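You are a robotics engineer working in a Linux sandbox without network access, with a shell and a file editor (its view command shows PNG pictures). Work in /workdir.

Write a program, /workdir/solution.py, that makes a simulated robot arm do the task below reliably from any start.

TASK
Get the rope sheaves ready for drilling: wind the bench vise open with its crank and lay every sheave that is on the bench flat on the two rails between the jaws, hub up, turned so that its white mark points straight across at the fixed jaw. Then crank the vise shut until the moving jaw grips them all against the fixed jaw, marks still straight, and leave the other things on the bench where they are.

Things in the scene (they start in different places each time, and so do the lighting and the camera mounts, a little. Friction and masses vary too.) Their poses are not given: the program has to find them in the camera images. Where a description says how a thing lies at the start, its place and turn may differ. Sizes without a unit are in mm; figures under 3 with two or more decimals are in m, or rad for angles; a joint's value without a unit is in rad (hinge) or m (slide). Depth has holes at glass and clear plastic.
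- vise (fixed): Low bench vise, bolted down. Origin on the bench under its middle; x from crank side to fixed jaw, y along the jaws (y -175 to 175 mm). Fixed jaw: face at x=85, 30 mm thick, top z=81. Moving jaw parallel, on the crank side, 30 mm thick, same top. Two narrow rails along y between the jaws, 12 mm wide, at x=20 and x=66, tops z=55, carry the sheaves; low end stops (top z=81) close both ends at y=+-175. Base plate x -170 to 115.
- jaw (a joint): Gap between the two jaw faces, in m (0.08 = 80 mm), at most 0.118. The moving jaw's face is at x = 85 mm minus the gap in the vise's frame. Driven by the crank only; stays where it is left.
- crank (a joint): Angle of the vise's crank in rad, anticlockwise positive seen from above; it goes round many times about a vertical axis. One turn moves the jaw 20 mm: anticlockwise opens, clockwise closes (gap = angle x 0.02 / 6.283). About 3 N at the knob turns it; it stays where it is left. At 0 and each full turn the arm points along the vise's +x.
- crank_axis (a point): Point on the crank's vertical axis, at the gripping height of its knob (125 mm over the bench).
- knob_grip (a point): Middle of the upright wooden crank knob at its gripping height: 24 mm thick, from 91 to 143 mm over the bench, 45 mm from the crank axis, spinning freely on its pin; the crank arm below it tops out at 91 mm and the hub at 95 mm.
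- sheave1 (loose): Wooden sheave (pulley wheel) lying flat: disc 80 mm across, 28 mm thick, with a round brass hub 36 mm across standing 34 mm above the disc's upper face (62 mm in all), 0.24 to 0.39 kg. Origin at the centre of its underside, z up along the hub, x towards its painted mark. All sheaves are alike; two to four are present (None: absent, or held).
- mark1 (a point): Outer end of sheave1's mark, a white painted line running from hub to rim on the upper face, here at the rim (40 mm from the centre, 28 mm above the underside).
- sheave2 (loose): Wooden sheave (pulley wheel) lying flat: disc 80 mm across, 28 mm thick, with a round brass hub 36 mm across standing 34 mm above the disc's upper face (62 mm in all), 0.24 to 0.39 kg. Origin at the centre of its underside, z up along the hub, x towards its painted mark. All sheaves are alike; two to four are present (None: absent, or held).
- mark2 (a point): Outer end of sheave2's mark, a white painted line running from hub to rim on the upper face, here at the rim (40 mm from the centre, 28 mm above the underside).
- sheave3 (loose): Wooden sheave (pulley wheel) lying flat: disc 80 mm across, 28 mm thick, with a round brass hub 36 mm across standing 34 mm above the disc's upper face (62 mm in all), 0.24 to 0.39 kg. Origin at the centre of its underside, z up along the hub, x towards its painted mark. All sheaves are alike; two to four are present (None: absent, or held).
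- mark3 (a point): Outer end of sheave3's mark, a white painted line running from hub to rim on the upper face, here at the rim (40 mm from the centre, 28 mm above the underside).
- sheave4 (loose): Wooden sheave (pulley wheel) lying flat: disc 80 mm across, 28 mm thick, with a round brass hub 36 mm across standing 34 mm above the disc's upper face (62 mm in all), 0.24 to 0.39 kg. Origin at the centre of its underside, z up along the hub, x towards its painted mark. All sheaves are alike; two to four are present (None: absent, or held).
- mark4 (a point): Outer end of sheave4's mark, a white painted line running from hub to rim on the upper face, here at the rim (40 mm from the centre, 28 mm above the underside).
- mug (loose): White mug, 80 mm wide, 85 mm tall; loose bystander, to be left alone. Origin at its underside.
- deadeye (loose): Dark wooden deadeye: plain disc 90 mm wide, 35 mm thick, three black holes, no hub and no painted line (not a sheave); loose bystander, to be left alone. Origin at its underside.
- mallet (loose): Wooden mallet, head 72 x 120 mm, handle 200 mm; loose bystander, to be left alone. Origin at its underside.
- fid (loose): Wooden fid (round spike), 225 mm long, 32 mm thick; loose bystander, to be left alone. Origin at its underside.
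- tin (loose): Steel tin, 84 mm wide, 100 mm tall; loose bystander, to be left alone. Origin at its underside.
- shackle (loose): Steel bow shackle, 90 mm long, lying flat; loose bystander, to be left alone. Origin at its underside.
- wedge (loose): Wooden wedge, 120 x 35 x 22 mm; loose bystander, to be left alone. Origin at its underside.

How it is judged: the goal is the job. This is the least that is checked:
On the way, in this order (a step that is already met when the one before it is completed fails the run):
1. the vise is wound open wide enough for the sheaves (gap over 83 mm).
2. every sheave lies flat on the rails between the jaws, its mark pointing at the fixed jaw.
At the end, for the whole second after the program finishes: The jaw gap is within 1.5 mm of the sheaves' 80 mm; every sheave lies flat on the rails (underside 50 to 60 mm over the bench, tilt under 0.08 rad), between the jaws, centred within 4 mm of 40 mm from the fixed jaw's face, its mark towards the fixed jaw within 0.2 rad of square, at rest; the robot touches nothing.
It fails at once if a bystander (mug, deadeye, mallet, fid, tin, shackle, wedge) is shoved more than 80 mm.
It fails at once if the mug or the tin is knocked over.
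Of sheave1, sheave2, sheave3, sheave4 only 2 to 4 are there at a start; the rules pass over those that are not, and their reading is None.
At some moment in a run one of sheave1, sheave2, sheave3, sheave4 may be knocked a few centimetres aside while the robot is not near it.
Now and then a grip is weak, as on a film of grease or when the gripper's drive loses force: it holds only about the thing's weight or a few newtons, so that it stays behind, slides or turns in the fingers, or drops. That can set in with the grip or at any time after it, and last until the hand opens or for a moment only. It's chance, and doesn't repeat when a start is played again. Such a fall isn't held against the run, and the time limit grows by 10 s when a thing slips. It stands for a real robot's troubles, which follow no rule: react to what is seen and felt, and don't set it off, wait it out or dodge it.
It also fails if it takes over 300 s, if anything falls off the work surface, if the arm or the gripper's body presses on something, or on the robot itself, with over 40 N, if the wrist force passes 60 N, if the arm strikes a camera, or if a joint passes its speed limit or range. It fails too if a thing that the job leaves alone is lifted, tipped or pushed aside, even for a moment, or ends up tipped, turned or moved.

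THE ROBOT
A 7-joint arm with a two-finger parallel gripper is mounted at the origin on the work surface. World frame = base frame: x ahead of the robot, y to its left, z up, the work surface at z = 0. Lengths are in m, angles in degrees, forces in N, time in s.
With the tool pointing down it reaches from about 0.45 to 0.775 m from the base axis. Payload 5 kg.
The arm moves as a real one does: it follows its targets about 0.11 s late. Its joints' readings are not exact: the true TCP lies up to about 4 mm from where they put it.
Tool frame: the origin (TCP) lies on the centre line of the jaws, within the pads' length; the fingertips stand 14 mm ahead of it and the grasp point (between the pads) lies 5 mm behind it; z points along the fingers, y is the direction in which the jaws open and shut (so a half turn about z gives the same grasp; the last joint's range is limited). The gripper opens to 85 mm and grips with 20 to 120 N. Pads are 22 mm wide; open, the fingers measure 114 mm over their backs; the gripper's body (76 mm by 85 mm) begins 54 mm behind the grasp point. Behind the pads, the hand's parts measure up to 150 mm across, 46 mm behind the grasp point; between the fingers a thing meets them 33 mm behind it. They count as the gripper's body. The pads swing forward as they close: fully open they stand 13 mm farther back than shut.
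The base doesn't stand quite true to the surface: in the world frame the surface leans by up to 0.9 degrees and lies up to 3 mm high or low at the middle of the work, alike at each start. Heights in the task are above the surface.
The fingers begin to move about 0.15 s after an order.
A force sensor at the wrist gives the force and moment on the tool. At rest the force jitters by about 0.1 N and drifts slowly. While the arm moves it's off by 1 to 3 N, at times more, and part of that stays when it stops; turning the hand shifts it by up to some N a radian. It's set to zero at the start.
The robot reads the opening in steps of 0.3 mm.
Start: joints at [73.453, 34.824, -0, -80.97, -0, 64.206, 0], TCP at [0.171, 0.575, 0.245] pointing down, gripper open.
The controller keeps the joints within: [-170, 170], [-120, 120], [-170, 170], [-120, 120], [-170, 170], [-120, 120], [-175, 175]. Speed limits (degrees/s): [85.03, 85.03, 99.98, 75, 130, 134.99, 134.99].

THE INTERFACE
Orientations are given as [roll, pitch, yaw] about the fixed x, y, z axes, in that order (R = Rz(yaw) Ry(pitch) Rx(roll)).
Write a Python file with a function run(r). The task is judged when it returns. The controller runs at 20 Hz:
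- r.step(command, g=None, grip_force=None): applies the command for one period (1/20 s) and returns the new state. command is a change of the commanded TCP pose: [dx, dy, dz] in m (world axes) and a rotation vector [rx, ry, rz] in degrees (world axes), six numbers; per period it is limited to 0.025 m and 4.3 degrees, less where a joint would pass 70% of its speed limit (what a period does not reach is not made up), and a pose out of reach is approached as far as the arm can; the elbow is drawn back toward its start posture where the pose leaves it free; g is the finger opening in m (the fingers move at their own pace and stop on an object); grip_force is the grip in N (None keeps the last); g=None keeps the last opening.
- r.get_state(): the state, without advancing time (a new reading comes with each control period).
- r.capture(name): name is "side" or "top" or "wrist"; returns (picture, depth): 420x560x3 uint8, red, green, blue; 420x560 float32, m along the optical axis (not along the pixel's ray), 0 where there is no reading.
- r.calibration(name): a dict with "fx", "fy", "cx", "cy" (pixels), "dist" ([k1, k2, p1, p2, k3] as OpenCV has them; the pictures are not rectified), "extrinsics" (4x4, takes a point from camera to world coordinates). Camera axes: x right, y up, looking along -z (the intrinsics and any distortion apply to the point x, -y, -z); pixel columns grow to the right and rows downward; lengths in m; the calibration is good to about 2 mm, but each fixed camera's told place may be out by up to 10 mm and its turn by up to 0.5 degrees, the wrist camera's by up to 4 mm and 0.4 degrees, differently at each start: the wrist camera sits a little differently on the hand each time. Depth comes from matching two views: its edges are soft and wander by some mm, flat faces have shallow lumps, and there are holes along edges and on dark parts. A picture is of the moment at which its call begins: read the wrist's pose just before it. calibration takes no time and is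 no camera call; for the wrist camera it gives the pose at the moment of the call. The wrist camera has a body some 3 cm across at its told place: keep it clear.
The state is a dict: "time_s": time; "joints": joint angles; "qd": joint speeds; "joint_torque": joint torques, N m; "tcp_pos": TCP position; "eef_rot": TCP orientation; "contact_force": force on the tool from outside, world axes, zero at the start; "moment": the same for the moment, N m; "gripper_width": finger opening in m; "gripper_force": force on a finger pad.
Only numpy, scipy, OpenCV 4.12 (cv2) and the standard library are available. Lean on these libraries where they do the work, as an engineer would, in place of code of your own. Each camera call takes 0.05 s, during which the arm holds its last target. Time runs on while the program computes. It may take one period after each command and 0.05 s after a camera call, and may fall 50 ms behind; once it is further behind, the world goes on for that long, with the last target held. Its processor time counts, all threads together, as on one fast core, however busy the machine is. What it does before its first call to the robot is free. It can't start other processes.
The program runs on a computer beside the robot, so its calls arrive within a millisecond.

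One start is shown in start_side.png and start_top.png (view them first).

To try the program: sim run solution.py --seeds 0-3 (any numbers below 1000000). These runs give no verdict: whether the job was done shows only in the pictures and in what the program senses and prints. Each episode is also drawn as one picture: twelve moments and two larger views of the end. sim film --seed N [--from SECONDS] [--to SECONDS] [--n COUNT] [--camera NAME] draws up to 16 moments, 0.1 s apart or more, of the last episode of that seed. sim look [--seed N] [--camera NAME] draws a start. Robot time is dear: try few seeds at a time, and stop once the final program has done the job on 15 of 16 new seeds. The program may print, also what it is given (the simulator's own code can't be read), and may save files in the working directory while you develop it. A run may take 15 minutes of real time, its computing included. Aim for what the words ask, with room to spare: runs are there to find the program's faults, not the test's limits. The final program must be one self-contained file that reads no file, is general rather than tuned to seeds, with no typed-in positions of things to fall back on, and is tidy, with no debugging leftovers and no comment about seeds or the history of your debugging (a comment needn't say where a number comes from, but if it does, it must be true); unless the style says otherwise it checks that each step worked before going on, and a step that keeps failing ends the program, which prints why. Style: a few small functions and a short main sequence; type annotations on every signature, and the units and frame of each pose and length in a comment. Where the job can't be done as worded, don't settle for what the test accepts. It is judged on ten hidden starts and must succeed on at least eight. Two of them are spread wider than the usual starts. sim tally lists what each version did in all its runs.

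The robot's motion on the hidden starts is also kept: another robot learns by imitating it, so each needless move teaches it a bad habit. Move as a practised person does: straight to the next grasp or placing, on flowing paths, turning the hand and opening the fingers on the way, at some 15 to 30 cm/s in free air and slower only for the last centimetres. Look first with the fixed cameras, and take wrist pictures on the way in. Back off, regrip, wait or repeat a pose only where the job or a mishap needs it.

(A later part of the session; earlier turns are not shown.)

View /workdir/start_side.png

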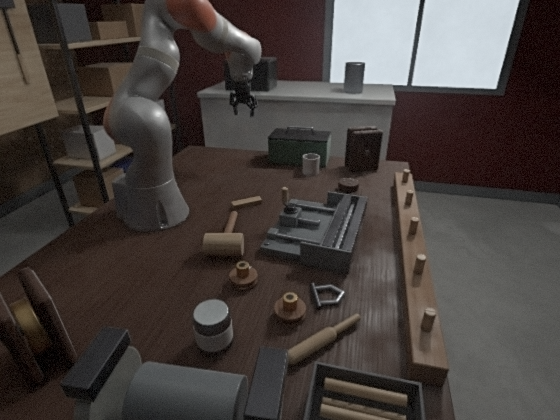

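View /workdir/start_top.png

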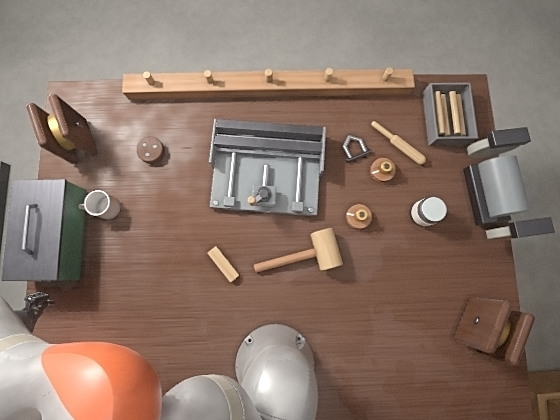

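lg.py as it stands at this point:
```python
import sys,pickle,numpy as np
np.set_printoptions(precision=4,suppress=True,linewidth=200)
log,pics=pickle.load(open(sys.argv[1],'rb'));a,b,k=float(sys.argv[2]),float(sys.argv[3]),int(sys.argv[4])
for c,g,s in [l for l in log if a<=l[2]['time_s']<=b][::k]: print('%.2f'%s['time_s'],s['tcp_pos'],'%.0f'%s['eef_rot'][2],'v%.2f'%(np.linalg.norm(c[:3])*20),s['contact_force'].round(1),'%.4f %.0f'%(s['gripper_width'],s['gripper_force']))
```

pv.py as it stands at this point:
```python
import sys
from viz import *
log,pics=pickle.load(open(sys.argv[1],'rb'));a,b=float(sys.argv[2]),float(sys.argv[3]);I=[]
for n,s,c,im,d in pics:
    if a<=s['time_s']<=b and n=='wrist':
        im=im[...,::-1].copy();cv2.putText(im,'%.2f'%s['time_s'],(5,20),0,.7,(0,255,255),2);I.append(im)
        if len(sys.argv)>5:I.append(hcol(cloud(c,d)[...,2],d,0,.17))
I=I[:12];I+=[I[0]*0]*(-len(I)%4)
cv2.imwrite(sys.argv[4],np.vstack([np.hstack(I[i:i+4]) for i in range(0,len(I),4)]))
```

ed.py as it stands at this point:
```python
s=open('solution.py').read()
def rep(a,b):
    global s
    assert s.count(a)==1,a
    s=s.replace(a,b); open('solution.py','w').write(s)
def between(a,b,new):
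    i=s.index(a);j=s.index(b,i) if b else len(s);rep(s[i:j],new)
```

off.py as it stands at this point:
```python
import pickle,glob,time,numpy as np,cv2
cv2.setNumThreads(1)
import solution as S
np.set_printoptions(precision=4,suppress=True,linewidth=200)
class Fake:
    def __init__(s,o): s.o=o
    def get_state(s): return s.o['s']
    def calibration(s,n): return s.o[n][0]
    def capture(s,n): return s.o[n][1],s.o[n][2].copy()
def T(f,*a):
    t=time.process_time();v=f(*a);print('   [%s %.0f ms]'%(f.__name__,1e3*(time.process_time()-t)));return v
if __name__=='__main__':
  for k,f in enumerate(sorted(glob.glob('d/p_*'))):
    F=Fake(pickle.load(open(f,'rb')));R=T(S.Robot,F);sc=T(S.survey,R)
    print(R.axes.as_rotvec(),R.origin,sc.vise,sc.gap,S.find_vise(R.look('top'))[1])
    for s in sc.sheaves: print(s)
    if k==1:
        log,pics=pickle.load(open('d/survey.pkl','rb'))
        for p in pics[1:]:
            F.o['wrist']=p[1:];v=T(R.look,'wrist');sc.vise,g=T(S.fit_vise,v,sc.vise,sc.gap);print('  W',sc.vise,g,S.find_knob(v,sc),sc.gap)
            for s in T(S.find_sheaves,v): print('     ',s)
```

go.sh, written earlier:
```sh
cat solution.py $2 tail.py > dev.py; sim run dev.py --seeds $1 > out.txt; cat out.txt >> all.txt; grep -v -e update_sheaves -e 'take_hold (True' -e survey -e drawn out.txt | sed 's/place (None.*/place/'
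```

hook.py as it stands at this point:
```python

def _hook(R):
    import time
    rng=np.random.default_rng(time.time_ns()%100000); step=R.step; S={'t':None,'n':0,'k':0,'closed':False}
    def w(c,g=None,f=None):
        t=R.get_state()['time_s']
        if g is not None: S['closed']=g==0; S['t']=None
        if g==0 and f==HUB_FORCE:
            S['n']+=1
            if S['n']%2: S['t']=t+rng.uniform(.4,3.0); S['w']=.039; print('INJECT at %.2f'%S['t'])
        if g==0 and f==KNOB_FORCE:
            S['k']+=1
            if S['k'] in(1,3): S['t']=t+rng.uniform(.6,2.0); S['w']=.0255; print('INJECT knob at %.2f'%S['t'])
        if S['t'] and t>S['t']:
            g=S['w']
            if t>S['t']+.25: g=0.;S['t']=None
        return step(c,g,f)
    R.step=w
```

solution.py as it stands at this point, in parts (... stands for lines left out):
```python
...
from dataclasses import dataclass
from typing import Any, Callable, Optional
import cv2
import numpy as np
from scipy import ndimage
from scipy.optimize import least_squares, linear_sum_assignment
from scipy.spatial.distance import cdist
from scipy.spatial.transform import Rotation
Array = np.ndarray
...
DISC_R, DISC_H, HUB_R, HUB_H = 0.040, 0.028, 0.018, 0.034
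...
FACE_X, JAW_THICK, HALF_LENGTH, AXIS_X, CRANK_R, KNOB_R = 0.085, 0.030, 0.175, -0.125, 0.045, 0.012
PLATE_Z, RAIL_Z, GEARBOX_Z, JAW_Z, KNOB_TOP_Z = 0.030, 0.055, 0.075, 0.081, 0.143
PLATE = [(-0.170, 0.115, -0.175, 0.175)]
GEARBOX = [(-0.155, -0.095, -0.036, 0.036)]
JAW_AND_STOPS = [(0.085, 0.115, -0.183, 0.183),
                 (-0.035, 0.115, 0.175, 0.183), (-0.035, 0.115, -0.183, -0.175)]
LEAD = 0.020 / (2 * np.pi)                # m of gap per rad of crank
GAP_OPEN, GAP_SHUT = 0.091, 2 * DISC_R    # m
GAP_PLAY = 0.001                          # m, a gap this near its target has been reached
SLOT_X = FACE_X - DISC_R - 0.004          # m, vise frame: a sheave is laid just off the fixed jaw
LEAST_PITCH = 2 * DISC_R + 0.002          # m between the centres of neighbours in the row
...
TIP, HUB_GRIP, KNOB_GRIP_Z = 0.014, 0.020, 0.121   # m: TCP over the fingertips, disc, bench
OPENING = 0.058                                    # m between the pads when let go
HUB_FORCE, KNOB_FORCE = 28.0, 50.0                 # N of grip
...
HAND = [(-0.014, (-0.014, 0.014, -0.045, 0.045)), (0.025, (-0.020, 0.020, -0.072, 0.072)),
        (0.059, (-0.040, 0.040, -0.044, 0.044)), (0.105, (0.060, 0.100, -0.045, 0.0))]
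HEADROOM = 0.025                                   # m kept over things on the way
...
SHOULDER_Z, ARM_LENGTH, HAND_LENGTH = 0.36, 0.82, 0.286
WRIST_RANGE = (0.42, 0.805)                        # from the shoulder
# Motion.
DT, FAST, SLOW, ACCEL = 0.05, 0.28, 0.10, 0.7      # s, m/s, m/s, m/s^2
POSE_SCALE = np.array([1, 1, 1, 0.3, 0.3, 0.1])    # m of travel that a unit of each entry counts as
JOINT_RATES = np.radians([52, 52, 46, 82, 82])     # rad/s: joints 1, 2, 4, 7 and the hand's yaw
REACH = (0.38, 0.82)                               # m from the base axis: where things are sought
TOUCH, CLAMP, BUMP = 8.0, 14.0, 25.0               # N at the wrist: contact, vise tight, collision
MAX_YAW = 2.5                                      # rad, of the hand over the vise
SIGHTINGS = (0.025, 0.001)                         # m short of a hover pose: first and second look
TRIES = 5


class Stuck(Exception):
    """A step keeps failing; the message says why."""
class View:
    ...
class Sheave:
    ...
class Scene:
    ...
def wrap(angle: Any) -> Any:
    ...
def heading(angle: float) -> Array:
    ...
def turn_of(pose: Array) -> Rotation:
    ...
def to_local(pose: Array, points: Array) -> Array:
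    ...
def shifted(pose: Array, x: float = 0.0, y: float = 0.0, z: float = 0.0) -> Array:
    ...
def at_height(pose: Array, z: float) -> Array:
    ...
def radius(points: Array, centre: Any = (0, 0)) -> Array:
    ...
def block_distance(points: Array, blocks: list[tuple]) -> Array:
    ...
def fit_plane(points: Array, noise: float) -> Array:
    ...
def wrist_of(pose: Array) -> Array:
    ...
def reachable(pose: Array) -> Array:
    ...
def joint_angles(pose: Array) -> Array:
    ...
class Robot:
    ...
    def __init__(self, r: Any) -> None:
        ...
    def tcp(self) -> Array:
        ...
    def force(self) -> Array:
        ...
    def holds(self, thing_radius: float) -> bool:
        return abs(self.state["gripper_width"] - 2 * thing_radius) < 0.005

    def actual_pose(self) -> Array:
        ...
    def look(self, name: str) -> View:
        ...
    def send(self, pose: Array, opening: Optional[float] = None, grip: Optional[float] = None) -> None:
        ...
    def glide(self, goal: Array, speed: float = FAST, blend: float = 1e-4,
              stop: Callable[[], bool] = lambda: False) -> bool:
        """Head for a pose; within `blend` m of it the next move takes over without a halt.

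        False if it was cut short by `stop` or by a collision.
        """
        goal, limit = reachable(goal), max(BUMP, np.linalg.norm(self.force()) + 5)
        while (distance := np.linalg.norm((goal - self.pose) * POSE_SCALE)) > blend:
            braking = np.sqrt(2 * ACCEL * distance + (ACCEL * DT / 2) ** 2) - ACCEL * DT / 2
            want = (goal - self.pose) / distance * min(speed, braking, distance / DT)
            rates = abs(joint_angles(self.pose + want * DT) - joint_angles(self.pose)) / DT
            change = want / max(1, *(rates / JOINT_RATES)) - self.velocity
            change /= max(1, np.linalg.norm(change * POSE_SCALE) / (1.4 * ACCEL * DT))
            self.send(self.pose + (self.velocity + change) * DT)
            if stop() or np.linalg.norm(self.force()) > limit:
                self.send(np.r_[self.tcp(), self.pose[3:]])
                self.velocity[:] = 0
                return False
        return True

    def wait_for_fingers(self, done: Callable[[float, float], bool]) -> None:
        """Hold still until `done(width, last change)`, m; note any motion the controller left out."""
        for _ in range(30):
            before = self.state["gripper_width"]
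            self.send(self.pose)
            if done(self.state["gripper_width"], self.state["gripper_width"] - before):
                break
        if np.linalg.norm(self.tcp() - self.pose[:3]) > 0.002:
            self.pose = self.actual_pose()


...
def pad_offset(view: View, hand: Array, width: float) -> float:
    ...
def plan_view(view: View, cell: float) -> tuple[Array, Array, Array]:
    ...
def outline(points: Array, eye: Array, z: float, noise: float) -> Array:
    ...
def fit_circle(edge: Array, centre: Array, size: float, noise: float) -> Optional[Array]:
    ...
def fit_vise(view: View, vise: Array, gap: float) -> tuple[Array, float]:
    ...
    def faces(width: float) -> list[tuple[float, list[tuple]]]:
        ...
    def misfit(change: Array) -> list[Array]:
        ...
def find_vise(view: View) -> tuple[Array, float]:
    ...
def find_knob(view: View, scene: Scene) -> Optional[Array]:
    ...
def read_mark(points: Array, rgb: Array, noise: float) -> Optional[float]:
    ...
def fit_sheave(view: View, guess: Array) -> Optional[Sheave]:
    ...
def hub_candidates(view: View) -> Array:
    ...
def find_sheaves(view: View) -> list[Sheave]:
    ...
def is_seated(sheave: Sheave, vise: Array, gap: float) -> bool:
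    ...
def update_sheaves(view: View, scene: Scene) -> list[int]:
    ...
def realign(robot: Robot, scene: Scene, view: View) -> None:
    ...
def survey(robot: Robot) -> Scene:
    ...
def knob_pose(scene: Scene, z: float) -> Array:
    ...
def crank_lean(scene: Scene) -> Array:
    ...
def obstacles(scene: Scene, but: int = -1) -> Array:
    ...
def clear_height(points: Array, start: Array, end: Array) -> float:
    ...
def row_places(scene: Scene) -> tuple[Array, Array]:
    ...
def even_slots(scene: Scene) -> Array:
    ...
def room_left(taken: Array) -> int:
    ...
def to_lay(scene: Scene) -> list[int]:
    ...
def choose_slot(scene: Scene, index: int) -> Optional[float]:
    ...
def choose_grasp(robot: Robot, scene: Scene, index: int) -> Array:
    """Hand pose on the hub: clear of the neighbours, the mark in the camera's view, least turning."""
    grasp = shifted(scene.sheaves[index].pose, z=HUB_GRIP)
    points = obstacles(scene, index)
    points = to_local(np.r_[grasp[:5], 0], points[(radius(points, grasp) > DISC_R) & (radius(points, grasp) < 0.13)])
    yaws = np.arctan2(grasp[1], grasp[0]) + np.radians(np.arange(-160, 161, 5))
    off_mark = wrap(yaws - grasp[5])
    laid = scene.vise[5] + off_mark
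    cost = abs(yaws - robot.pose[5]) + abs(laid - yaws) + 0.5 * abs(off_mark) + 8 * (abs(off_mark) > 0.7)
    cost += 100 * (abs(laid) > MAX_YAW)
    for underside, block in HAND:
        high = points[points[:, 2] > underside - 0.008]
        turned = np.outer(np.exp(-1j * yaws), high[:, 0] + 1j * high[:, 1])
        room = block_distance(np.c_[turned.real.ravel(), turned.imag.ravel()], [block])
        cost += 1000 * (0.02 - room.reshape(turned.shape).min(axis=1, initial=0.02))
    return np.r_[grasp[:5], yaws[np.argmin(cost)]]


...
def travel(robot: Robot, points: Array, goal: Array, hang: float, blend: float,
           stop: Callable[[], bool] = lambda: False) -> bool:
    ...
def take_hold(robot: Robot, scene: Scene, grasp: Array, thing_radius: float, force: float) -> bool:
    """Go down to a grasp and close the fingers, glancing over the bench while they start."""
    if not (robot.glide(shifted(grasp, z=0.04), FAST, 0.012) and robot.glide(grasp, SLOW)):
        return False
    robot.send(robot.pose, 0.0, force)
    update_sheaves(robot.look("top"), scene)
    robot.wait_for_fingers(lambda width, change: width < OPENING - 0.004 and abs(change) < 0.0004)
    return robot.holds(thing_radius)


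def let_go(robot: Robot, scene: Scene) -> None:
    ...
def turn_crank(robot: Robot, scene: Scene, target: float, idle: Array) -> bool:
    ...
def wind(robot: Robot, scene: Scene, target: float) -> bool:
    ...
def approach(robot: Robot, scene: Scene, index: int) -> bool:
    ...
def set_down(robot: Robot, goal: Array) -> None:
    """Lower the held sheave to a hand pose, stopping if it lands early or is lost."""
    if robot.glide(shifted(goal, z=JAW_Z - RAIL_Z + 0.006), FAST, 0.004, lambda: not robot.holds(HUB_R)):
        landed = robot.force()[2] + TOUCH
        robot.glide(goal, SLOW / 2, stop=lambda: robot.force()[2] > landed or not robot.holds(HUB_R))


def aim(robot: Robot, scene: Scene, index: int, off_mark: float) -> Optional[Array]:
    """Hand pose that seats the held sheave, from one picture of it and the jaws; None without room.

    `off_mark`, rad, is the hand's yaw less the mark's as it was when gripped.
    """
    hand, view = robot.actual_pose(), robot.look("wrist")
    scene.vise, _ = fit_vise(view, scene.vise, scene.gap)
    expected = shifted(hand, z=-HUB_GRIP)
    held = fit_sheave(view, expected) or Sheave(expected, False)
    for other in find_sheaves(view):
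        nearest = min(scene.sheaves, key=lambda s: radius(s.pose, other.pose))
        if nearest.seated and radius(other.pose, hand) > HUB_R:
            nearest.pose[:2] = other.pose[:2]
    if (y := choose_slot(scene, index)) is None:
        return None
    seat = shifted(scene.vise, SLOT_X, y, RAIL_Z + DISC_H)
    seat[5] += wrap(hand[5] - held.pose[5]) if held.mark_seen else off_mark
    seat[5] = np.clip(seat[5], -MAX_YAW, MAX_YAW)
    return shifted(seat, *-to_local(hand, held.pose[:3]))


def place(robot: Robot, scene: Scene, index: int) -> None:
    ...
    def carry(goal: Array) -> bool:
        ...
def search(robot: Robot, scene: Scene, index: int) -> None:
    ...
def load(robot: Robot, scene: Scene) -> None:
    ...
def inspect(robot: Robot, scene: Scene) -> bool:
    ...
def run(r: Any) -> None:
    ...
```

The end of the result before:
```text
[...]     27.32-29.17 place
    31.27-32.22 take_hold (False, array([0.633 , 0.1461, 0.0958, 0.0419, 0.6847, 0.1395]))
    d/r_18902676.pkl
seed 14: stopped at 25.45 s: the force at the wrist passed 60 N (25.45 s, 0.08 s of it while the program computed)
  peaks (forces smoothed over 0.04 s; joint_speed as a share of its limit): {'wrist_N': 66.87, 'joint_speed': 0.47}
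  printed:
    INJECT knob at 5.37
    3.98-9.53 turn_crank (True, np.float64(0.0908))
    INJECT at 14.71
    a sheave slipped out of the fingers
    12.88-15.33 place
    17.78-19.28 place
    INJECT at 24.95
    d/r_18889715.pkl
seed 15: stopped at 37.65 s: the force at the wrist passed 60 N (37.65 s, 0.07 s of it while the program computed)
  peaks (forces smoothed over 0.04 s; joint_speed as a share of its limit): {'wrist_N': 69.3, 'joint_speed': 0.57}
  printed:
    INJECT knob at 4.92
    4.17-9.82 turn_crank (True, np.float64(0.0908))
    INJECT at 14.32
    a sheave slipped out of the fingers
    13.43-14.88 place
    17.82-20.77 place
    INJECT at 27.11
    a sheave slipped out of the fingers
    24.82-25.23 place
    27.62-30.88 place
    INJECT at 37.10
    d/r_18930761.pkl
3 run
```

```bash
cd /workdir; python3 lg.py d/r_18902676.pkl 28.6 29.4 1; sed -n '/27.32-29.17/,/take_hold (False/p' out.txt | cut -c1-250; python3 lg.py d/r_18902676.pkl 31.9 33 1; echo; python3 lg.py d/r_18889715.pkl 24.7 26 1; echo; python3 lg.py d/r_18930761.pkl 37 38 1; python3 pv.py d/r_18902676.pkl 19.5 32 m.png; sim film --seed 14 --from 25 --to 25.45 --n 4 --camera wrist;  sim film --seed 15 --from 37.2 --to 37.65 --n 4 --camera wrist
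```

View /workdir/m.png

```text
28.62 [0.5693 0.2205 0.161 ] 36 v0.27 [ 0.3  0.7 -3.4] 0.0350 28
28.67 [0.5737 0.2077 0.1609] 34 v0.27 [ 1.2  0.8 -3.1] 0.0350 28
28.72 [0.578  0.1949 0.1607] 32 v0.27 [ 0.2  0.3 -3.5] 0.0350 28
28.77 [0.5823 0.182  0.1605] 30 v0.27 [ 0.8  0.  -5. ] 0.0350 28
28.82 [0.5866 0.1693 0.1605] 27 v0.27 [ 0.5  1.  -1. ] 0.0387 0
28.87 [0.591  0.1565 0.1604] 25 v0.27 [0.6 1.4 0.2] 0.0390 0
28.92 [0.5954 0.1436 0.1602] 23 v0.27 [1.2 0.1 0.8] 0.0390 0
28.97 [0.5997 0.1309 0.1601] 21 v0.25 [ 1.   1.5 -0.3] 0.0390 0
29.02 [0.6039 0.1184 0.16  ] 19 v0.22 [1.4 0.3 0.9] 0.0390 0
29.07 [0.6078 0.1068 0.1598] 17 v0.19 [ 0.6 -0.4  0.8] 0.0330 0
29.12 [0.6112 0.0966 0.1597] 16 v0.15 [ 0.8 -1.5 -0.4] 0.0258 0
29.17 [0.6139 0.0883 0.1596] 14 v0.34 [ 4.1 -7.6 -0.5] 0.0181 0
29.22 [0.6138 0.0883 0.1596] 13 v0.00 [ 1.5 -3.1  0.3] 0.0106 0
29.32 [0.6116 0.0958 0.1597] 13 v0.00 [ 0.6  1.9 -0.2] 0.0000 0
29.37 [0.6114 0.0963 0.1597] 13 v0.00 [ 0.8  1.  -0.4] 0.0060 0
    27.32-29.17 place (None, array([ 0.5782,  0.0251, -0.0048,  0.    ,  0.    , -0.0572]))
    29.27-29.27 update_sheaves [0, 1, 3]
    30.07-30.07 update_sheaves [(2, '[0.6197 0.1457 0.0809 0.0438 0.6859 0.4046]--'), (3, '[ 0.6183 -0.0212  0.079  -0.      0.     -0.066 ]MS')]
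    31.27-31.27 update_sheaves [(2, '[0.6203 0.1468 0.0803 0.0419 0.6847 0.1271]M-'), (3, '[ 0.6185 -0.021   0.0784 -0.      0.     -0.0542]MS')]
    32.02-32.02 update_sheaves [0, 1, 3]
    31.27-32.22 take_hold (False, array([0.633 , 0.1461, 0.0958, 0.0419, 0.6847, 0.1395]))
31.92 [0.6119 0.1431 0.1039] 11 v0.03 [ 1.1  1.2 -1.7] 0.0580 0
31.97 [0.6117 0.1436 0.101 ] 11 v0.00 [ 2.3  1.3 -1.6] 0.0580 0
32.07 [0.6118 0.1438 0.1002] 11 v0.00 [ 6.4 -1.7 23. ] 0.0580 10
32.12 [0.6125 0.1438 0.1004] 11 v0.00 [39.2 17.  48.2] 0.0525 31
32.17 [0.6131 0.144  0.1011] 11 v0.00 [ 32.4 -11.   42.4] 0.0471 24
32.22 [0.6132 0.1435 0.1011] 10 v0.00 [33.1 -7.3 42.9] 0.0471 27
32.27 [0.6132 0.1435 0.1012] 10 v0.03 [35.8 -7.  44.2] 0.0471 28

24.73 [0.5692 0.1938 0.1579] 34 v0.20 [ 0.5 -0.6 -3.6] 0.0350 28
24.78 [0.5784 0.187  0.1576] 35 v0.16 [ 1.1 -0.9 -3.7] 0.0350 28
24.83 [0.5862 0.181  0.1573] 37 v0.13 [ 1.2 -1.4 -4. ] 0.0350 28
24.93 [0.5966 0.1732 0.157 ] 39 v0.12 [ 0.5 -0.5 -2.6] 0.0350 28
24.98 [0.5996 0.1711 0.156 ] 39 v0.12 [ 0.2  1.2 -1.8] 0.0350 28
25.03 [0.6033 0.1687 0.1535] 40 v0.12 [ 1.3 -0.1 -2.3] 0.0350 28
25.08 [0.606  0.1666 0.1494] 40 v0.11 [ 2.6 -0.6 -3.3] 0.0350 28
25.13 [0.6075 0.1655 0.1444] 41 v0.07 [ 1.3 -1.4 -4.4] 0.0350 28
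25.18 [0.6077 0.1655 0.1399] 41 v0.05 [ 0.5 -0.1 -1.1] 0.0387 0
25.23 [0.6075 0.1657 0.1363] 41 v0.05 [ 0.1  0.5 -0.9] 0.0390 0
25.28 [0.6074 0.1658 0.1335] 41 v0.05 [ 0.3  0.4 -0.6] 0.0390 0
25.33 [0.6074 0.1658 0.1309] 41 v0.05 [ 0.5 -0.1 -0.3] 0.0390 0
25.38 [0.6074 0.1659 0.1284] 41 v0.05 [-0.3 -0.5 -0.8] 0.0390 0
25.43 [0.6075 0.1664 0.1268] 41 v0.05 [-18.5   9.7  89.9] 0.0333 45

37.02 [ 0.6014 -0.179   0.1617] 17 v0.13 [ 1.2  1.2 -4.1] 0.0350 28
37.12 [ 0.608  -0.1679  0.1611] 17 v0.12 [ 0.7  0.8 -2.7] 0.0350 28
37.17 [ 0.6099 -0.1649  0.1602] 17 v0.11 [ 0.4 -1.3 -1.9] 0.0350 28
37.23 [ 0.612  -0.1613  0.1578] 16 v0.11 [ 1.1  0.  -2.7] 0.0350 28
37.27 [ 0.6136 -0.1584  0.154 ] 15 v0.10 [ 1.5  0.8 -3.5] 0.0350 28
37.33 [ 0.6141 -0.1569  0.1494] 14 v0.07 [0.8 0.3 0.3] 0.0387 0
37.38 [ 0.6139 -0.1568  0.1451] 13 v0.05 [ 0.5 -1.  -1. ] 0.0390 0
37.42 [ 0.6135 -0.1572  0.1416] 13 v0.05 [ 0.3 -0.8 -0.3] 0.0390 0
37.48 [ 0.6133 -0.1574  0.1388] 12 v0.05 [ 0.3 -1.1  0.1] 0.0390 0
37.52 [ 0.6133 -0.1575  0.1362] 12 v0.05 [ 0.6 -0.6 -0.2] 0.0390 0
37.58 [ 0.6132 -0.1576  0.1337] 12 v0.05 [ 0.9 -0.5  0.1] 0.0330 0
37.62 [ 0.6133 -0.1574  0.1318] 12 v0.05 [-10.6  18.3  82.7] 0.0258 41
picture: /workdir/pics/part_0_14.png
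picture: /workdir/pics/part_1_15.png
```

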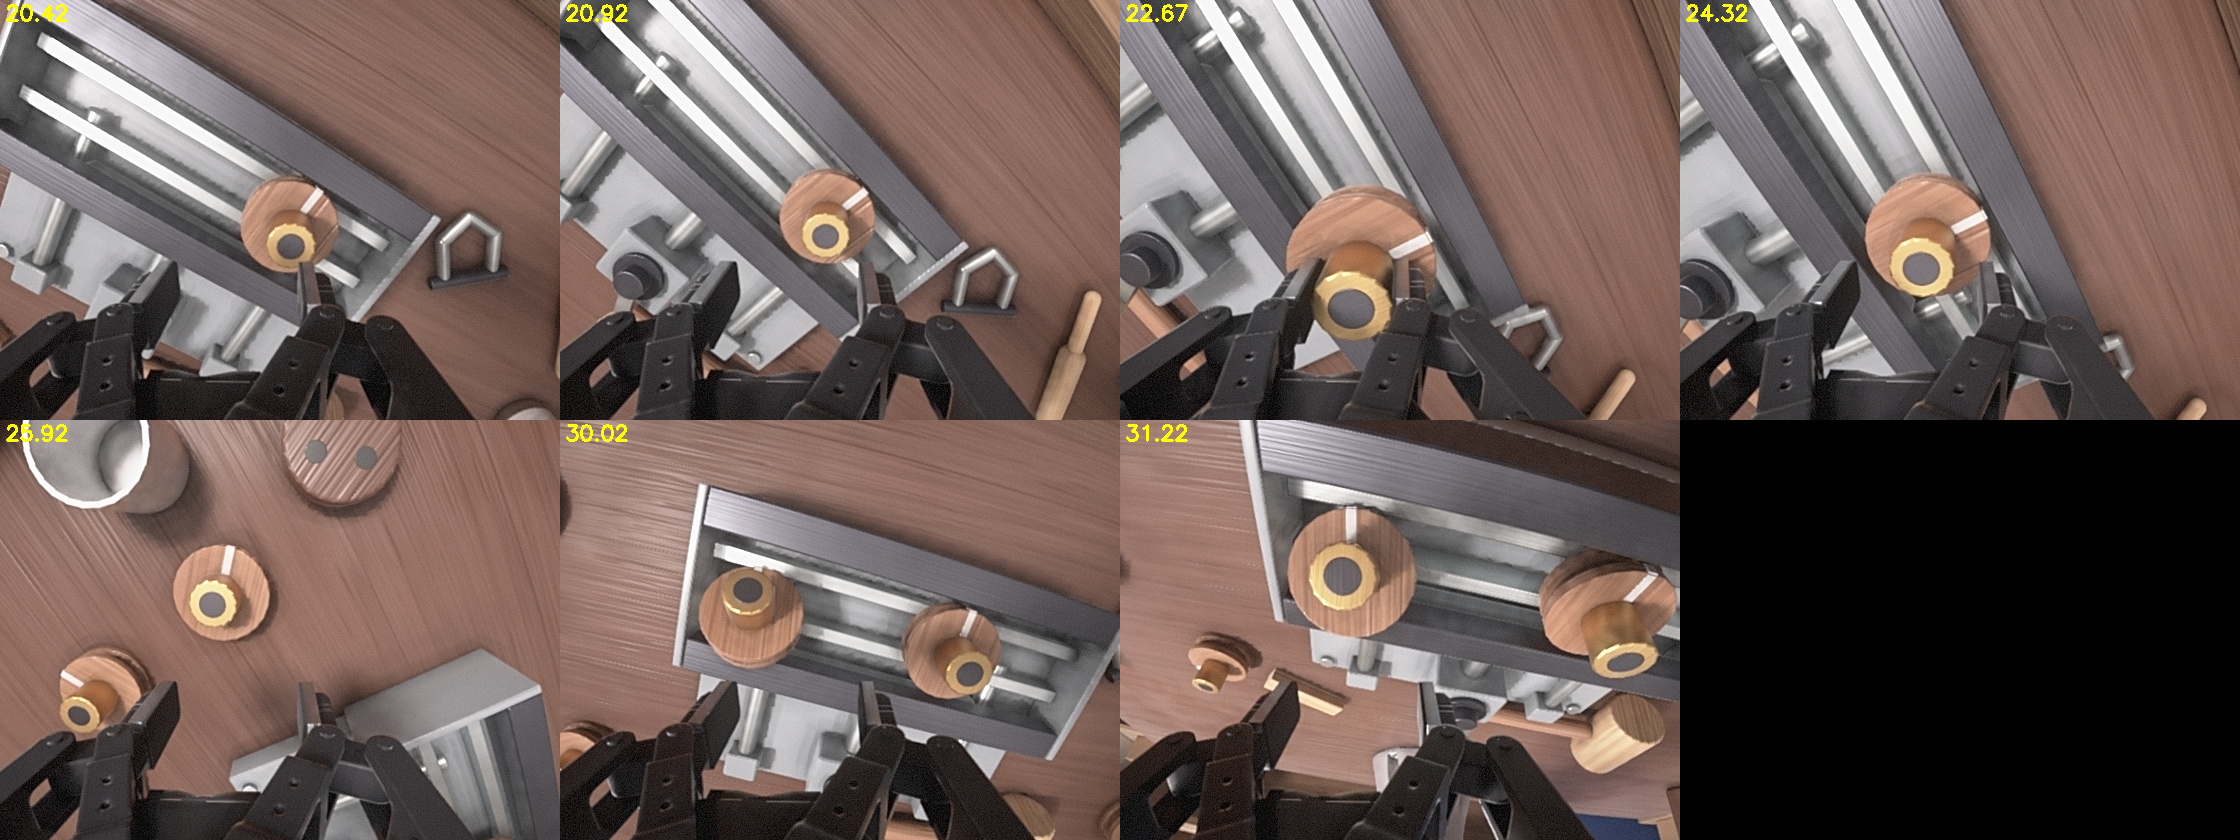

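```bash
cd /workdir; python3 - <<'E'
from ed import rep,between
rep("""        return abs(self.state["gripper_width"] - 2 * thing_radius) < 0.005
""","""        return abs(self.state["gripper_width"] - 2 * thing_radius) < 0.004 and self.state["gripper_force"] > 0.3
""")
between("            if stop() or np.linalg","        return True",'''            bumped = np.linalg.norm(self.force()) > limit
            if bumped or stop():
                self.halt(at_once=bumped or self.velocity[2] < -0.02)
                return False
''')
rep("    def wait_for_fingers",'''    def halt(self, at_once: bool) -> None:
        """Brake; at once means calling the lagging arm back to just above where it is."""
        if at_once:
            self.send(np.r_[self.tcp() + [0, 0, 0.003], self.pose[3:]])
        else:
            for share in (0.7, 0.6, 0.4):
                self.send(self.pose + share * self.velocity * DT)
        self.velocity[:] = 0

    def wait_for_fingers''')
rep("""    points = obstacles(scene, index)
    points = to_local""","""    for share in np.linspace(1, 0, 11):
        grasp[3:5] = share * scene.sheaves[index].pose[3:5]
        if np.hypot(*grasp[3:5]) < MAX_LEAN and radius(reachable(grasp), grasp) < 0.001:
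            break
    askew = scene.sheaves[index].pose[3:5] - grasp[3:5]   # the pads allow this only about their own axis
    points = obstacles(scene, index)
    points = to_local""")
rep("    cost += 100 * (abs(laid) > MAX_YAW)\n","    cost += 100 * (abs(laid) > MAX_YAW) + 100 * abs(askew @ [np.cos(yaws), np.sin(yaws)])\n")
rep("MAX_YAW = 2.5                                      # rad, of the hand over the vise","MAX_YAW, MAX_LEAN = 2.5, 0.45                      # rad: the hand over the vise; on a tipped sheave")
rep("""    return shifted(seat, *-to_local""","""    seat[3:5] = Rotation.from_rotvec([0, 0, seat[5] - hand[5]]).apply([*(hand - held.pose)[3:5], 0])[:2]
    return shifted(seat, *-to_local""")
rep("shifted(goal, z=JAW_Z - RAIL_Z + 0.006)","at_height(goal, goal[2] + JAW_Z - RAIL_Z + 0.006)")
rep("""    if not (robot.glide(shifted(grasp, z=0.04), FAST, 0.012) and robot.glide(grasp, SLOW)):
""","""    touched = robot.force()[2] + TOUCH
    if not (radius(reachable(grasp), grasp) < 0.005 and robot.glide(shifted(grasp, z=0.04), FAST, 0.012)
            and robot.glide(grasp, SLOW, stop=lambda: robot.force()[2] > touched)):
""")
rep("    return robot.holds(thing_radius)\n","""    return robot.holds(thing_radius) and robot.state["gripper_force"] > force / 3\n""")
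rep('''"""Go down to a grasp and close the fingers, glancing over the bench while they start."""''','''"""Go down to a grasp and close the fingers, glancing over the bench meanwhile; True if firm."""''')
E
sed -i "s/S\['w'\]=.039/S['w']=.037/; s/S\['t'\]+.25/S['t']+(.12 if S['w']>.03 else .3)/; s/uniform(.4,3.0)/uniform(.4,2.6)/" hook.py; sh go.sh 13-16 hook.py
```

```text
seed 13: ran (57.13 s, 0.43 s of it while the program computed)
  peaks (forces smoothed over 0.04 s; joint_speed as a share of its limit): {'wrist_N': 34.1, 'joint_speed': 0.61}
  printed:
    INJECT knob at 5.11
    3.92-5.32 turn_crank (False, np.float64(0.0351))
    cranking broke off at a gap of 34.6 mm
    7.42-7.47 turn_crank (False, np.float64(0.0348))
    cranking broke off at a gap of 34.7 mm
    INJECT knob at 11.00
    9.57-15.12 turn_crank (True, np.float64(0.0908))
    INJECT at 19.20
    a sheave slipped out of the fingers
    18.72-19.57 place
    22.27-25.42 place
    INJECT at 31.20
    a sheave slipped out of the fingers
    29.02-31.47 place
    35.27-38.37 place
    INJECT at 43.28
    a sheave slipped out of the fingers
    42.72-43.67 place
    46.42-49.32 place
    52.32-54.42 turn_crank (True, np.float64(0.0796))
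    55.17-55.77 inspect (True, [array([0.0453, 0.1268, 0.0824, 0.0245]), array([ 0.0453, -0.1294,  0.0833, -0.0094]), array([0.0455, 0.0409, 0.0827, 0.0237]), array([ 0.0456, -0.0439,  0.0828,  0.002 ])])
    done: 4 sheaves clamped, gap 79.9 mm
    d/r_19104473.pkl
seed 14: ran (42.68 s, 0.23 s of it while the program computed)
  peaks (forces smoothed over 0.04 s; joint_speed as a share of its limit): {'wrist_N': 29.78, 'joint_speed': 0.62}
  printed:
    INJECT knob at 4.39
    4.01-9.56 turn_crank (True, np.float64(0.0907))
    INJECT at 15.02
    a sheave slipped out of the fingers
    12.91-15.31 place
    19.21-22.06 place
    INJECT at 28.12
    a sheave slipped out of the fingers
    26.31-28.51 place
    29.41-30.06 search 1
    32.36-34.41 place
    37.76-39.91 turn_crank (True, np.float64(0.0795))
    40.66-41.26 inspect (True, [array([0.045 , 0.106 , 0.0833, 0.0224]), array([ 0.0447, -0.1072,  0.0837, -0.0218]), array([ 0.0451,  0.0215,  0.0835, -0.0125])])
    done: 3 sheaves clamped, gap 79.8 mm
    d/r_19078838.pkl
seed 15: ran (19.06 s, 0.16 s of it while the program computed)
  peaks (forces smoothed over 0.04 s; joint_speed as a share of its limit): {'wrist_N': 11.37, 'joint_speed': 0.51}
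  printed:
    INJECT knob at 5.49
    4.17-9.88 turn_crank (True, np.float64(0.0908))
    INJECT at 14.93
    a sheave slipped out of the fingers
    13.47-15.32 place
    stopped: a sheave is out of sight or no longer lies hub up
    d/r_19051067.pkl
seed 16: ran (62.37 s, 0.22 s of it while the program computed)
  peaks (forces smoothed over 0.04 s; joint_speed as a share of its limit): {'wrist_N': 17.23, 'joint_speed': 0.6}
  printed:
    INJECT knob at 5.05
    3.88-5.38 turn_crank (False, np.float64(0.047))
    cranking broke off at a gap of 45.5 mm
    7.53-12.07 turn_crank (True, np.float64(0.0907))
    INJECT at 17.05
    a sheave slipped out of the fingers
    15.57-17.32 place
    19.93-21.43 place
    INJECT at 25.77
    a sheave slipped out of the fingers
    25.07-26.12 place
    28.82-31.77 place
    INJECT at 37.20
    a sheave slipped out of the fingers
    35.98-37.58 place
    40.33-42.88 place
    INJECT at 47.75
    a sheave slipped out of the fingers
    47.12-48.12 place
    50.88-54.58 place
    INJECT knob at 58.42
    57.52-59.62 turn_crank (True, np.float64(0.0796))
    60.38-60.98 inspect (True, [array([ 0.0452, -0.0434,  0.0836,  0.0053]), array([0.0453, 0.1277, 0.083 , 0.0201]), array([ 0.0454, -0.1293,  0.0839,  0.0012]), array([0.0451, 0.0417, 0.0832, 0.0273])])
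    done: 4 sheaves clamped, gap 79.9 mm
    d/r_19112122.pkl
4 run
```

```bash
cd /workdir; python3 lg.py d/r_19104473.pkl 5.0 5.5 1; python3 lg.py d/r_19104473.pkl 7.2 7.6 1;python3 lg.py d/r_19104473.pkl 9.4 10 1; sed -n '/^seed 13: /,/15.12 t/p' out.txt | grep take; sed -n '/^seed 14: /,/done/p' out.txt | cut -c1-200 | sed -n 14,48p;  python3 pv.py d/r_19051067.pkl 15 20 m.png d; python3 pv.py d/r_19078838.pkl 28 32 m2.png
```

View /workdir/m.png

View /workdir/m2.png

```text
5.02 [0.4135 0.0121 0.1217] -4 v0.16 [-3.   3.2 -2.3] 0.0227 49
5.07 [0.4178 0.0055 0.1218] -4 v0.16 [-3.6  2.6 -2.6] 0.0227 49
5.12 [ 0.4232 -0.0002  0.1219] -4 v0.16 [-3.5  2.1 -3.3] 0.0227 49
5.17 [ 0.4295 -0.005   0.1219] -4 v0.16 [-2.9  1.9 -2. ] 0.0227 49
5.22 [ 0.4366 -0.0084  0.122 ] -4 v0.16 [-3.5  0.8 -3.2] 0.0227 49
5.27 [ 0.4442 -0.0108  0.122 ] -4 v0.16 [-3.7  0.2 -2.6] 0.0227 49
5.32 [ 0.4522 -0.0116  0.122 ] -4 v0.16 [ 1.6 -0.3  0.3] 0.0253 0
5.37 [ 0.4602 -0.0111  0.1222] -4 v0.00 [ 4.3 -0.2 -0.1] 0.0255 0
7.22 [ 0.4473 -0.0088  0.1213] -3 v0.00 [ 1.3  1.  -0.1] 0.0448 0
7.27 [ 0.4473 -0.0088  0.1213] -3 v0.00 [ 1.4  0.9 -0. ] 0.0373 0
7.32 [ 0.4473 -0.0088  0.1213] -3 v0.00 [ 1.3  0.9 -0.1] 0.0298 0
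7.37 [ 0.4475 -0.0098  0.1215] -3 v0.00 [ -3.2 -42.5  29.7] 0.0230 47
7.42 [ 0.4474 -0.0103  0.1216] -3 v0.00 [ -2.7 -24.5  20.5] 0.0227 48
7.47 [ 0.4475 -0.0103  0.1216] -3 v0.01 [ -3.1 -25.3  20.5] 0.0227 48
7.52 [ 0.4476 -0.0103  0.1216] -3 v0.00 [ -5.3 -24.9  21.1] 0.0227 48
9.42 [ 0.4467 -0.0111  0.1218] -3 v0.00 [ 1.2  0.9 -0.1] 0.0373 0
9.47 [ 0.4466 -0.0111  0.1218] -3 v0.00 [ 1.1  0.9 -0.1] 0.0298 0
9.52 [ 0.4466 -0.0111  0.1217] -3 v0.00 [ 0.2 -6.2  8.6] 0.0227 49
9.57 [ 0.4467 -0.0112  0.1218] -3 v0.00 [ 0.1 -1.6  5.6] 0.0227 49
9.62 [ 0.4467 -0.0113  0.1219] -3 v0.01 [-0.2 -1.7  5.5] 0.0227 49
9.67 [ 0.4469 -0.0113  0.1219] -3 v0.03 [-2.4 -1.3  6. ] 0.0227 49
9.72 [ 0.4475 -0.0114  0.1218] -3 v0.04 [-2.3 -0.9  6. ] 0.0227 49
9.77 [ 0.4489 -0.0115  0.1219] -3 v0.05 [-2.5  0.1  4.9] 0.0227 49
9.82 [ 0.4509 -0.0117  0.1219] -3 v0.07 [-3.1  0.8  3.3] 0.0227 49
9.87 [ 0.4536 -0.0118  0.1219] -3 v0.08 [-2.7  1.1  2.1] 0.0227 49
9.92 [ 0.457  -0.0116  0.122 ] -3 v0.10 [-2.8  1.5  1.3] 0.0227 49
9.97 [ 0.461 -0.011  0.122] -3 v0.11 [-3.1  1.5  1.2] 0.0227 49
    2.77-3.92 take_hold (True, array([ 0.4762,  0.0708,  0.1172,  0.0023,  0.0401, -0.0613]))
    6.12-7.42 take_hold (True, array([ 0.4479, -0.0104,  0.1167,  0.0041,  0.0669, -0.0583]))
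    8.27-9.57 take_hold (True, array([ 0.4472, -0.0127,  0.1172,  0.0041,  0.0698, -0.0534]))
    a sheave slipped out of the fingers
    12.91-15.31 place (None, array([0.5739, 0.0551, 0.0009, 0.    , 0.    , 0.0858]))
    15.41-15.41 update_sheaves [0, 1]
    16.11-16.11 update_sheaves [(2, '[ 0.6137  0.0802  0.0841  0.     -0.      0.0968]MS')]
    17.81-17.81 update_sheaves [(0, '[ 0.3402  0.361   0.0278  0.     -0.     -0.778 ]M-')]
    18.91-18.91 update_sheaves [1, 2]
    17.81-19.21 take_hold (True, array([ 0.3402,  0.361 ,  0.0478,  0.    , -0.    , -0.1449]))
    19.21-22.06 place (None, array([0.5745, 0.055 , 0.001 , 0.    , 0.    , 0.0862]))
    22.16-22.16 update_sheaves [1, 2]
    22.71-22.71 update_sheaves [(0, '[ 0.6061  0.1661  0.0837  0.     -0.      0.0877]MS')]
    24.96-24.96 update_sheaves [(1, '[ 0.3654 -0.3678  0.0296 -0.      0.      1.2446]M-')]
    INJECT at 28.12
    26.01-26.01 update_sheaves [0, 2]
    24.96-26.31 take_hold (True, array([ 0.3654, -0.3678,  0.0496, -0.    ,  0.    ,  0.6948]))
    a sheave slipped out of the fingers
    26.31-28.51 place (None, array([0.5745, 0.055 , 0.001 , 0.    , 0.    , 0.0862]))
    28.61-28.61 update_sheaves [0]
    29.41-29.41 update_sheaves [(0, '[0.6051 0.1656 0.0844 0.     0.     0.0907]MS'), (2, '[ 0.6132  0.0807  0.0842 -0.     -0.      0.0766]MS')]
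    30.06-30.06 update_sheaves [(0, '[ 0.6056  0.1656  0.0845 -0.     -0.      0.1046]MS'), (1, '[ 0.6174 -0.0602  0.0868 -0.0843  0.6863 -0.122 ]M-'), (2, '[ 0.6137  0.0801  0.0847  0.     -0.      0
    29.41-30.06 search 1
    31.21-31.21 update_sheaves [(1, '[ 0.6179 -0.0587  0.0867 -0.0711  0.6755 -0.1179]M-'), (2, '[ 0.6132  0.0809  0.0846 -0.     -0.      0.0777]MS')]
    32.06-32.06 update_sheaves [0, 2]
    31.21-32.36 take_hold (True, array([ 0.6304, -0.0574,  0.1023, -0.0426,  0.4053,  0.5201]))
    32.36-34.41 place (None, array([0.5736, 0.0557, 0.0012, 0.    , 0.    , 0.0872]))
    34.51-34.51 update_sheaves [0, 2]
    35.06-35.06 update_sheaves [(1, '[ 0.6237 -0.0484  0.0839  0.     -0.      0.0806]MS'), (2, '[ 0.6126  0.0806  0.0835 -0.     -0.      0.0683]MS')]
    37.41-37.41 update_sheaves [0, 1, 2]
    36.61-37.76 take_hold (True, array([ 0.4071,  0.0275,  0.1219, -0.0072,  0.0828,  0.0863]))
    37.76-39.91 turn_crank (True, np.float64(0.0795))
    40.01-40.01 update_sheaves []
    41.26-41.26 update_sheaves [(0, '[ 0.6096  0.166   0.0842  0.     -0.      0.1087]MS'), (1, '[ 0.6276 -0.0465  0.0846 -0.     -0.      0.0645]MS'), (2, '[ 0.617   0.0818  0.0844 -0.     -0.      0
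    40.66-41.26 inspect (True, [array([0.045 , 0.106 , 0.0833, 0.0224]), array([ 0.0447, -0.1072,  0.0837, -0.0218]), array([ 0.0451,  0.0215,  0.0835, -0.0125])])
    done: 3 sheaves clamped, gap 79.8 mm
```

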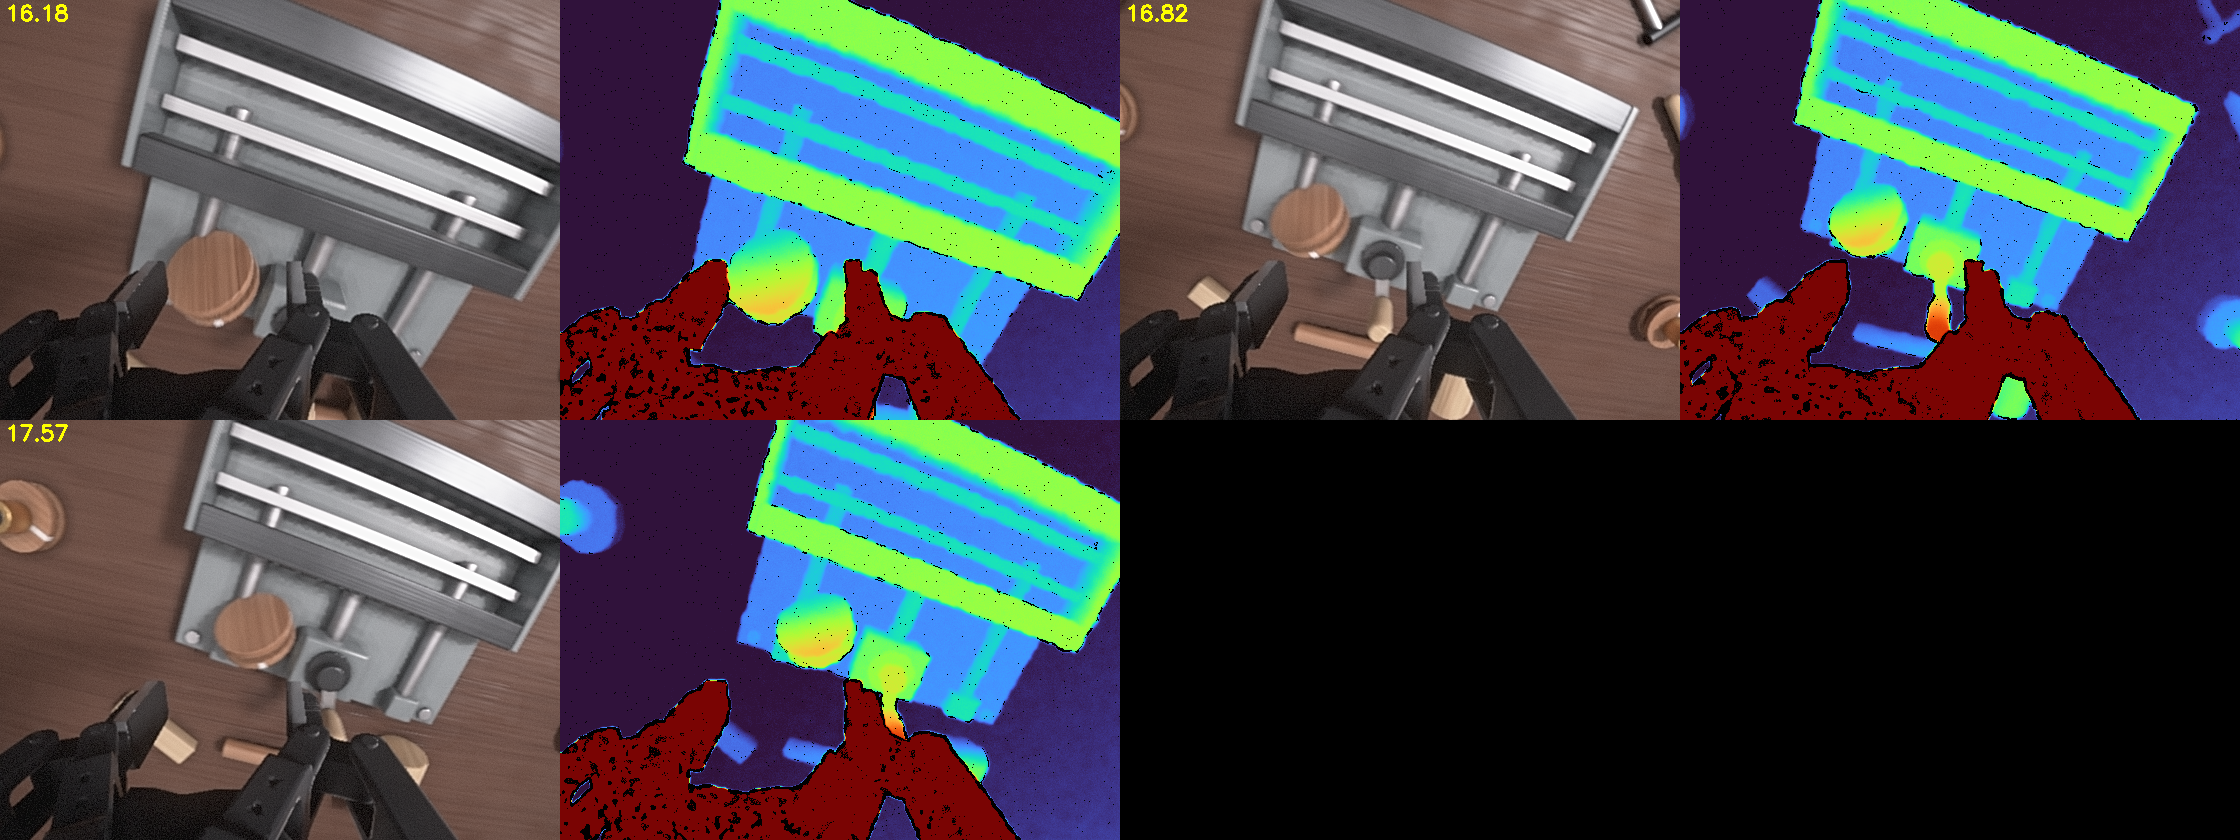

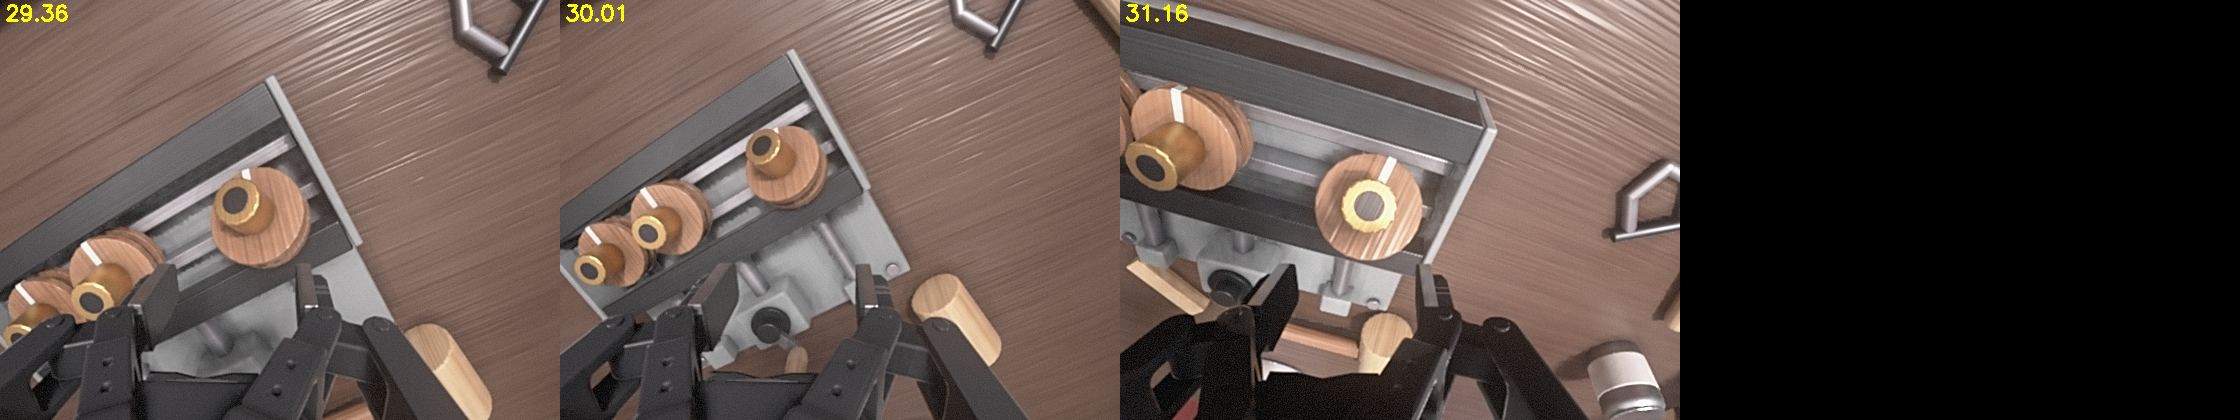

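```bash
cd /workdir; cat > off7.py <<'E'
from off import *
def get(f):
    log,pics=pickle.load(open('d/r_%d.pkl'%f,'rb'))
    F=Fake({'s':pics[0][1],**{p[0]:p[2:] for p in pics[:3]}});R=S.Robot(F);sc=S.survey(R)
    def view(t):
        p=min((p for p in pics if p[0]=='wrist'),key=lambda p:abs(p[1]['time_s']-t));assert abs(p[1]['time_s']-t)<.2,(f,t);F.o['wrist']=p[2:];F.o['s']=p[1];return R.look('wrist')
    return R,sc,view,pics
for f,t,at in [(19078838,29.36,(.618,-.059)),(19078838,30.01,(.618,-.059)),(18902676,30.02,(.62,.146)),(18019500,32.98,(.60,.08)),(18019500,33.77,(.60,.08)),(18019500,34.52,(.60,.08)),(18019500,29.27,(.61,.08)),(19051067,16.8,(.47,.0))]:
    R,sc,view,_=get(f);print(f,t)
    for j in (0,.002,.0035):
        R.wrist_shift=j;v=view(t);c=S.hub_candidates(v)
        print('    ',len(c),c[S.radius(c,at)<.05].round(3).tolist(),[s.pose for s in S.find_sheaves(v) if S.radius(s.pose,at)<.05])
E
python3 off7.py; cat > off8.py <<'E'
from off import *
for f in sorted(glob.glob('d/r*')):
    log,pics=pickle.load(open(f,'rb'))
    F=Fake({'s':pics[0][1],**{p[0]:p[2:] for p in pics[:3]}});R=S.Robot(F);sc=S.survey(R);o=[]
    if pics[3][1]['time_s']>3:continue
    for p in pics[3:]:
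        if p[0]=='wrist' and p[1]['time_s']<9:
            F.o['wrist']=p[2:];F.o['s']=p[1];v=R.look('wrist');S.realign(R,sc,v);k=S.find_knob(v,sc);ax=S.shifted(sc.vise,x=S.AXIS_X);o.append('%.1f %s R%.1f'%(p[1]['time_s'],ax[:2],S.radius(k,ax)*1e3))
    if len(o)>1:print(f,o)
E
python3 off8.py
```

```text
19078838 29.36
     6 [[0.629, -0.056, 0.084]] [array([ 0.6169, -0.0613,  0.0872, -0.0765,  0.6886, -0.0942])]
     6 [[0.63, -0.054, 0.084]] []
     6 [[0.63, -0.052, 0.084]] []
19078838 30.01
     5 [[0.629, -0.056, 0.084]] [array([ 0.6168, -0.0616,  0.0868, -0.0833,  0.6847, -0.1218])]
     6 [[0.63, -0.053, 0.084]] [array([ 0.6176, -0.0598,  0.0869, -0.0853,  0.6878, -0.1266])]
     7 [[0.63, -0.052, 0.084]] [array([ 0.6182, -0.0584,  0.0869, -0.0847,  0.6868, -0.1267])]
18902676 30.02
     4 [[0.631, 0.148, 0.079]] [array([0.6202, 0.1436, 0.0809, 0.0442, 0.6915, 0.4083])]
     4 [[0.63, 0.149, 0.079]] [array([0.6197, 0.1456, 0.081 , 0.0454, 0.6897, 0.405 ])]
     4 [[0.63, 0.151, 0.079]] [array([0.6194, 0.1471, 0.081 , 0.0455, 0.6899, 0.4054])]
18019500 32.98
     6 [[0.594, 0.095, 0.089]] []
     6 [[0.595, 0.097, 0.089]] []
     6 [[0.596, 0.098, 0.088]] []
18019500 33.77
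     4 [[0.592, 0.097, 0.087]] []
     5 [[0.592, 0.097, 0.087]] []
     4 [[0.596, 0.098, 0.088]] []
18019500 34.52
     5 [[0.592, 0.095, 0.087]] []
     5 [[0.594, 0.095, 0.087]] [array([ 0.5898,  0.0933,  0.068 , -0.0202, -0.815 ,  3.0103])]
     5 [[0.595, 0.096, 0.087]] [array([ 0.5907,  0.0944,  0.068 , -0.0192, -0.8146,  1.9036])]
18019500 29.27
     6 [[0.602, 0.085, 0.102]] [array([ 0.6106,  0.0816,  0.1023,  0.0079, -0.4252,  0.1493])]
     6 [[0.602, 0.085, 0.101]] [array([ 0.6118,  0.0832,  0.1024,  0.0104, -0.4231,  0.1485])]
     6 [[0.602, 0.086, 0.101]] [array([ 0.6128,  0.0843,  0.1025,  0.0089, -0.4259,  0.1491])]
19051067 16.8
     3 [] []
     5 [] []
     4 [] []
d/r_18019500.pkl ['2.6 [0.4372 0.0255] R45.1', '5.3 [0.4369 0.0251] R46.9', '5.4 [0.4365 0.0251] R46.3']
d/r_18384268.pkl ['2.7 [0.4704 0.0556] R46.2', '5.1 [0.47   0.0549] R43.9', '5.2 [0.4701 0.0552] R45.0']
d/r_18902676.pkl ['2.7 [0.4548 0.031 ] R45.8', '6.3 [0.4539 0.0311] R47.2', '6.6 [0.4539 0.0311] R44.2']
```

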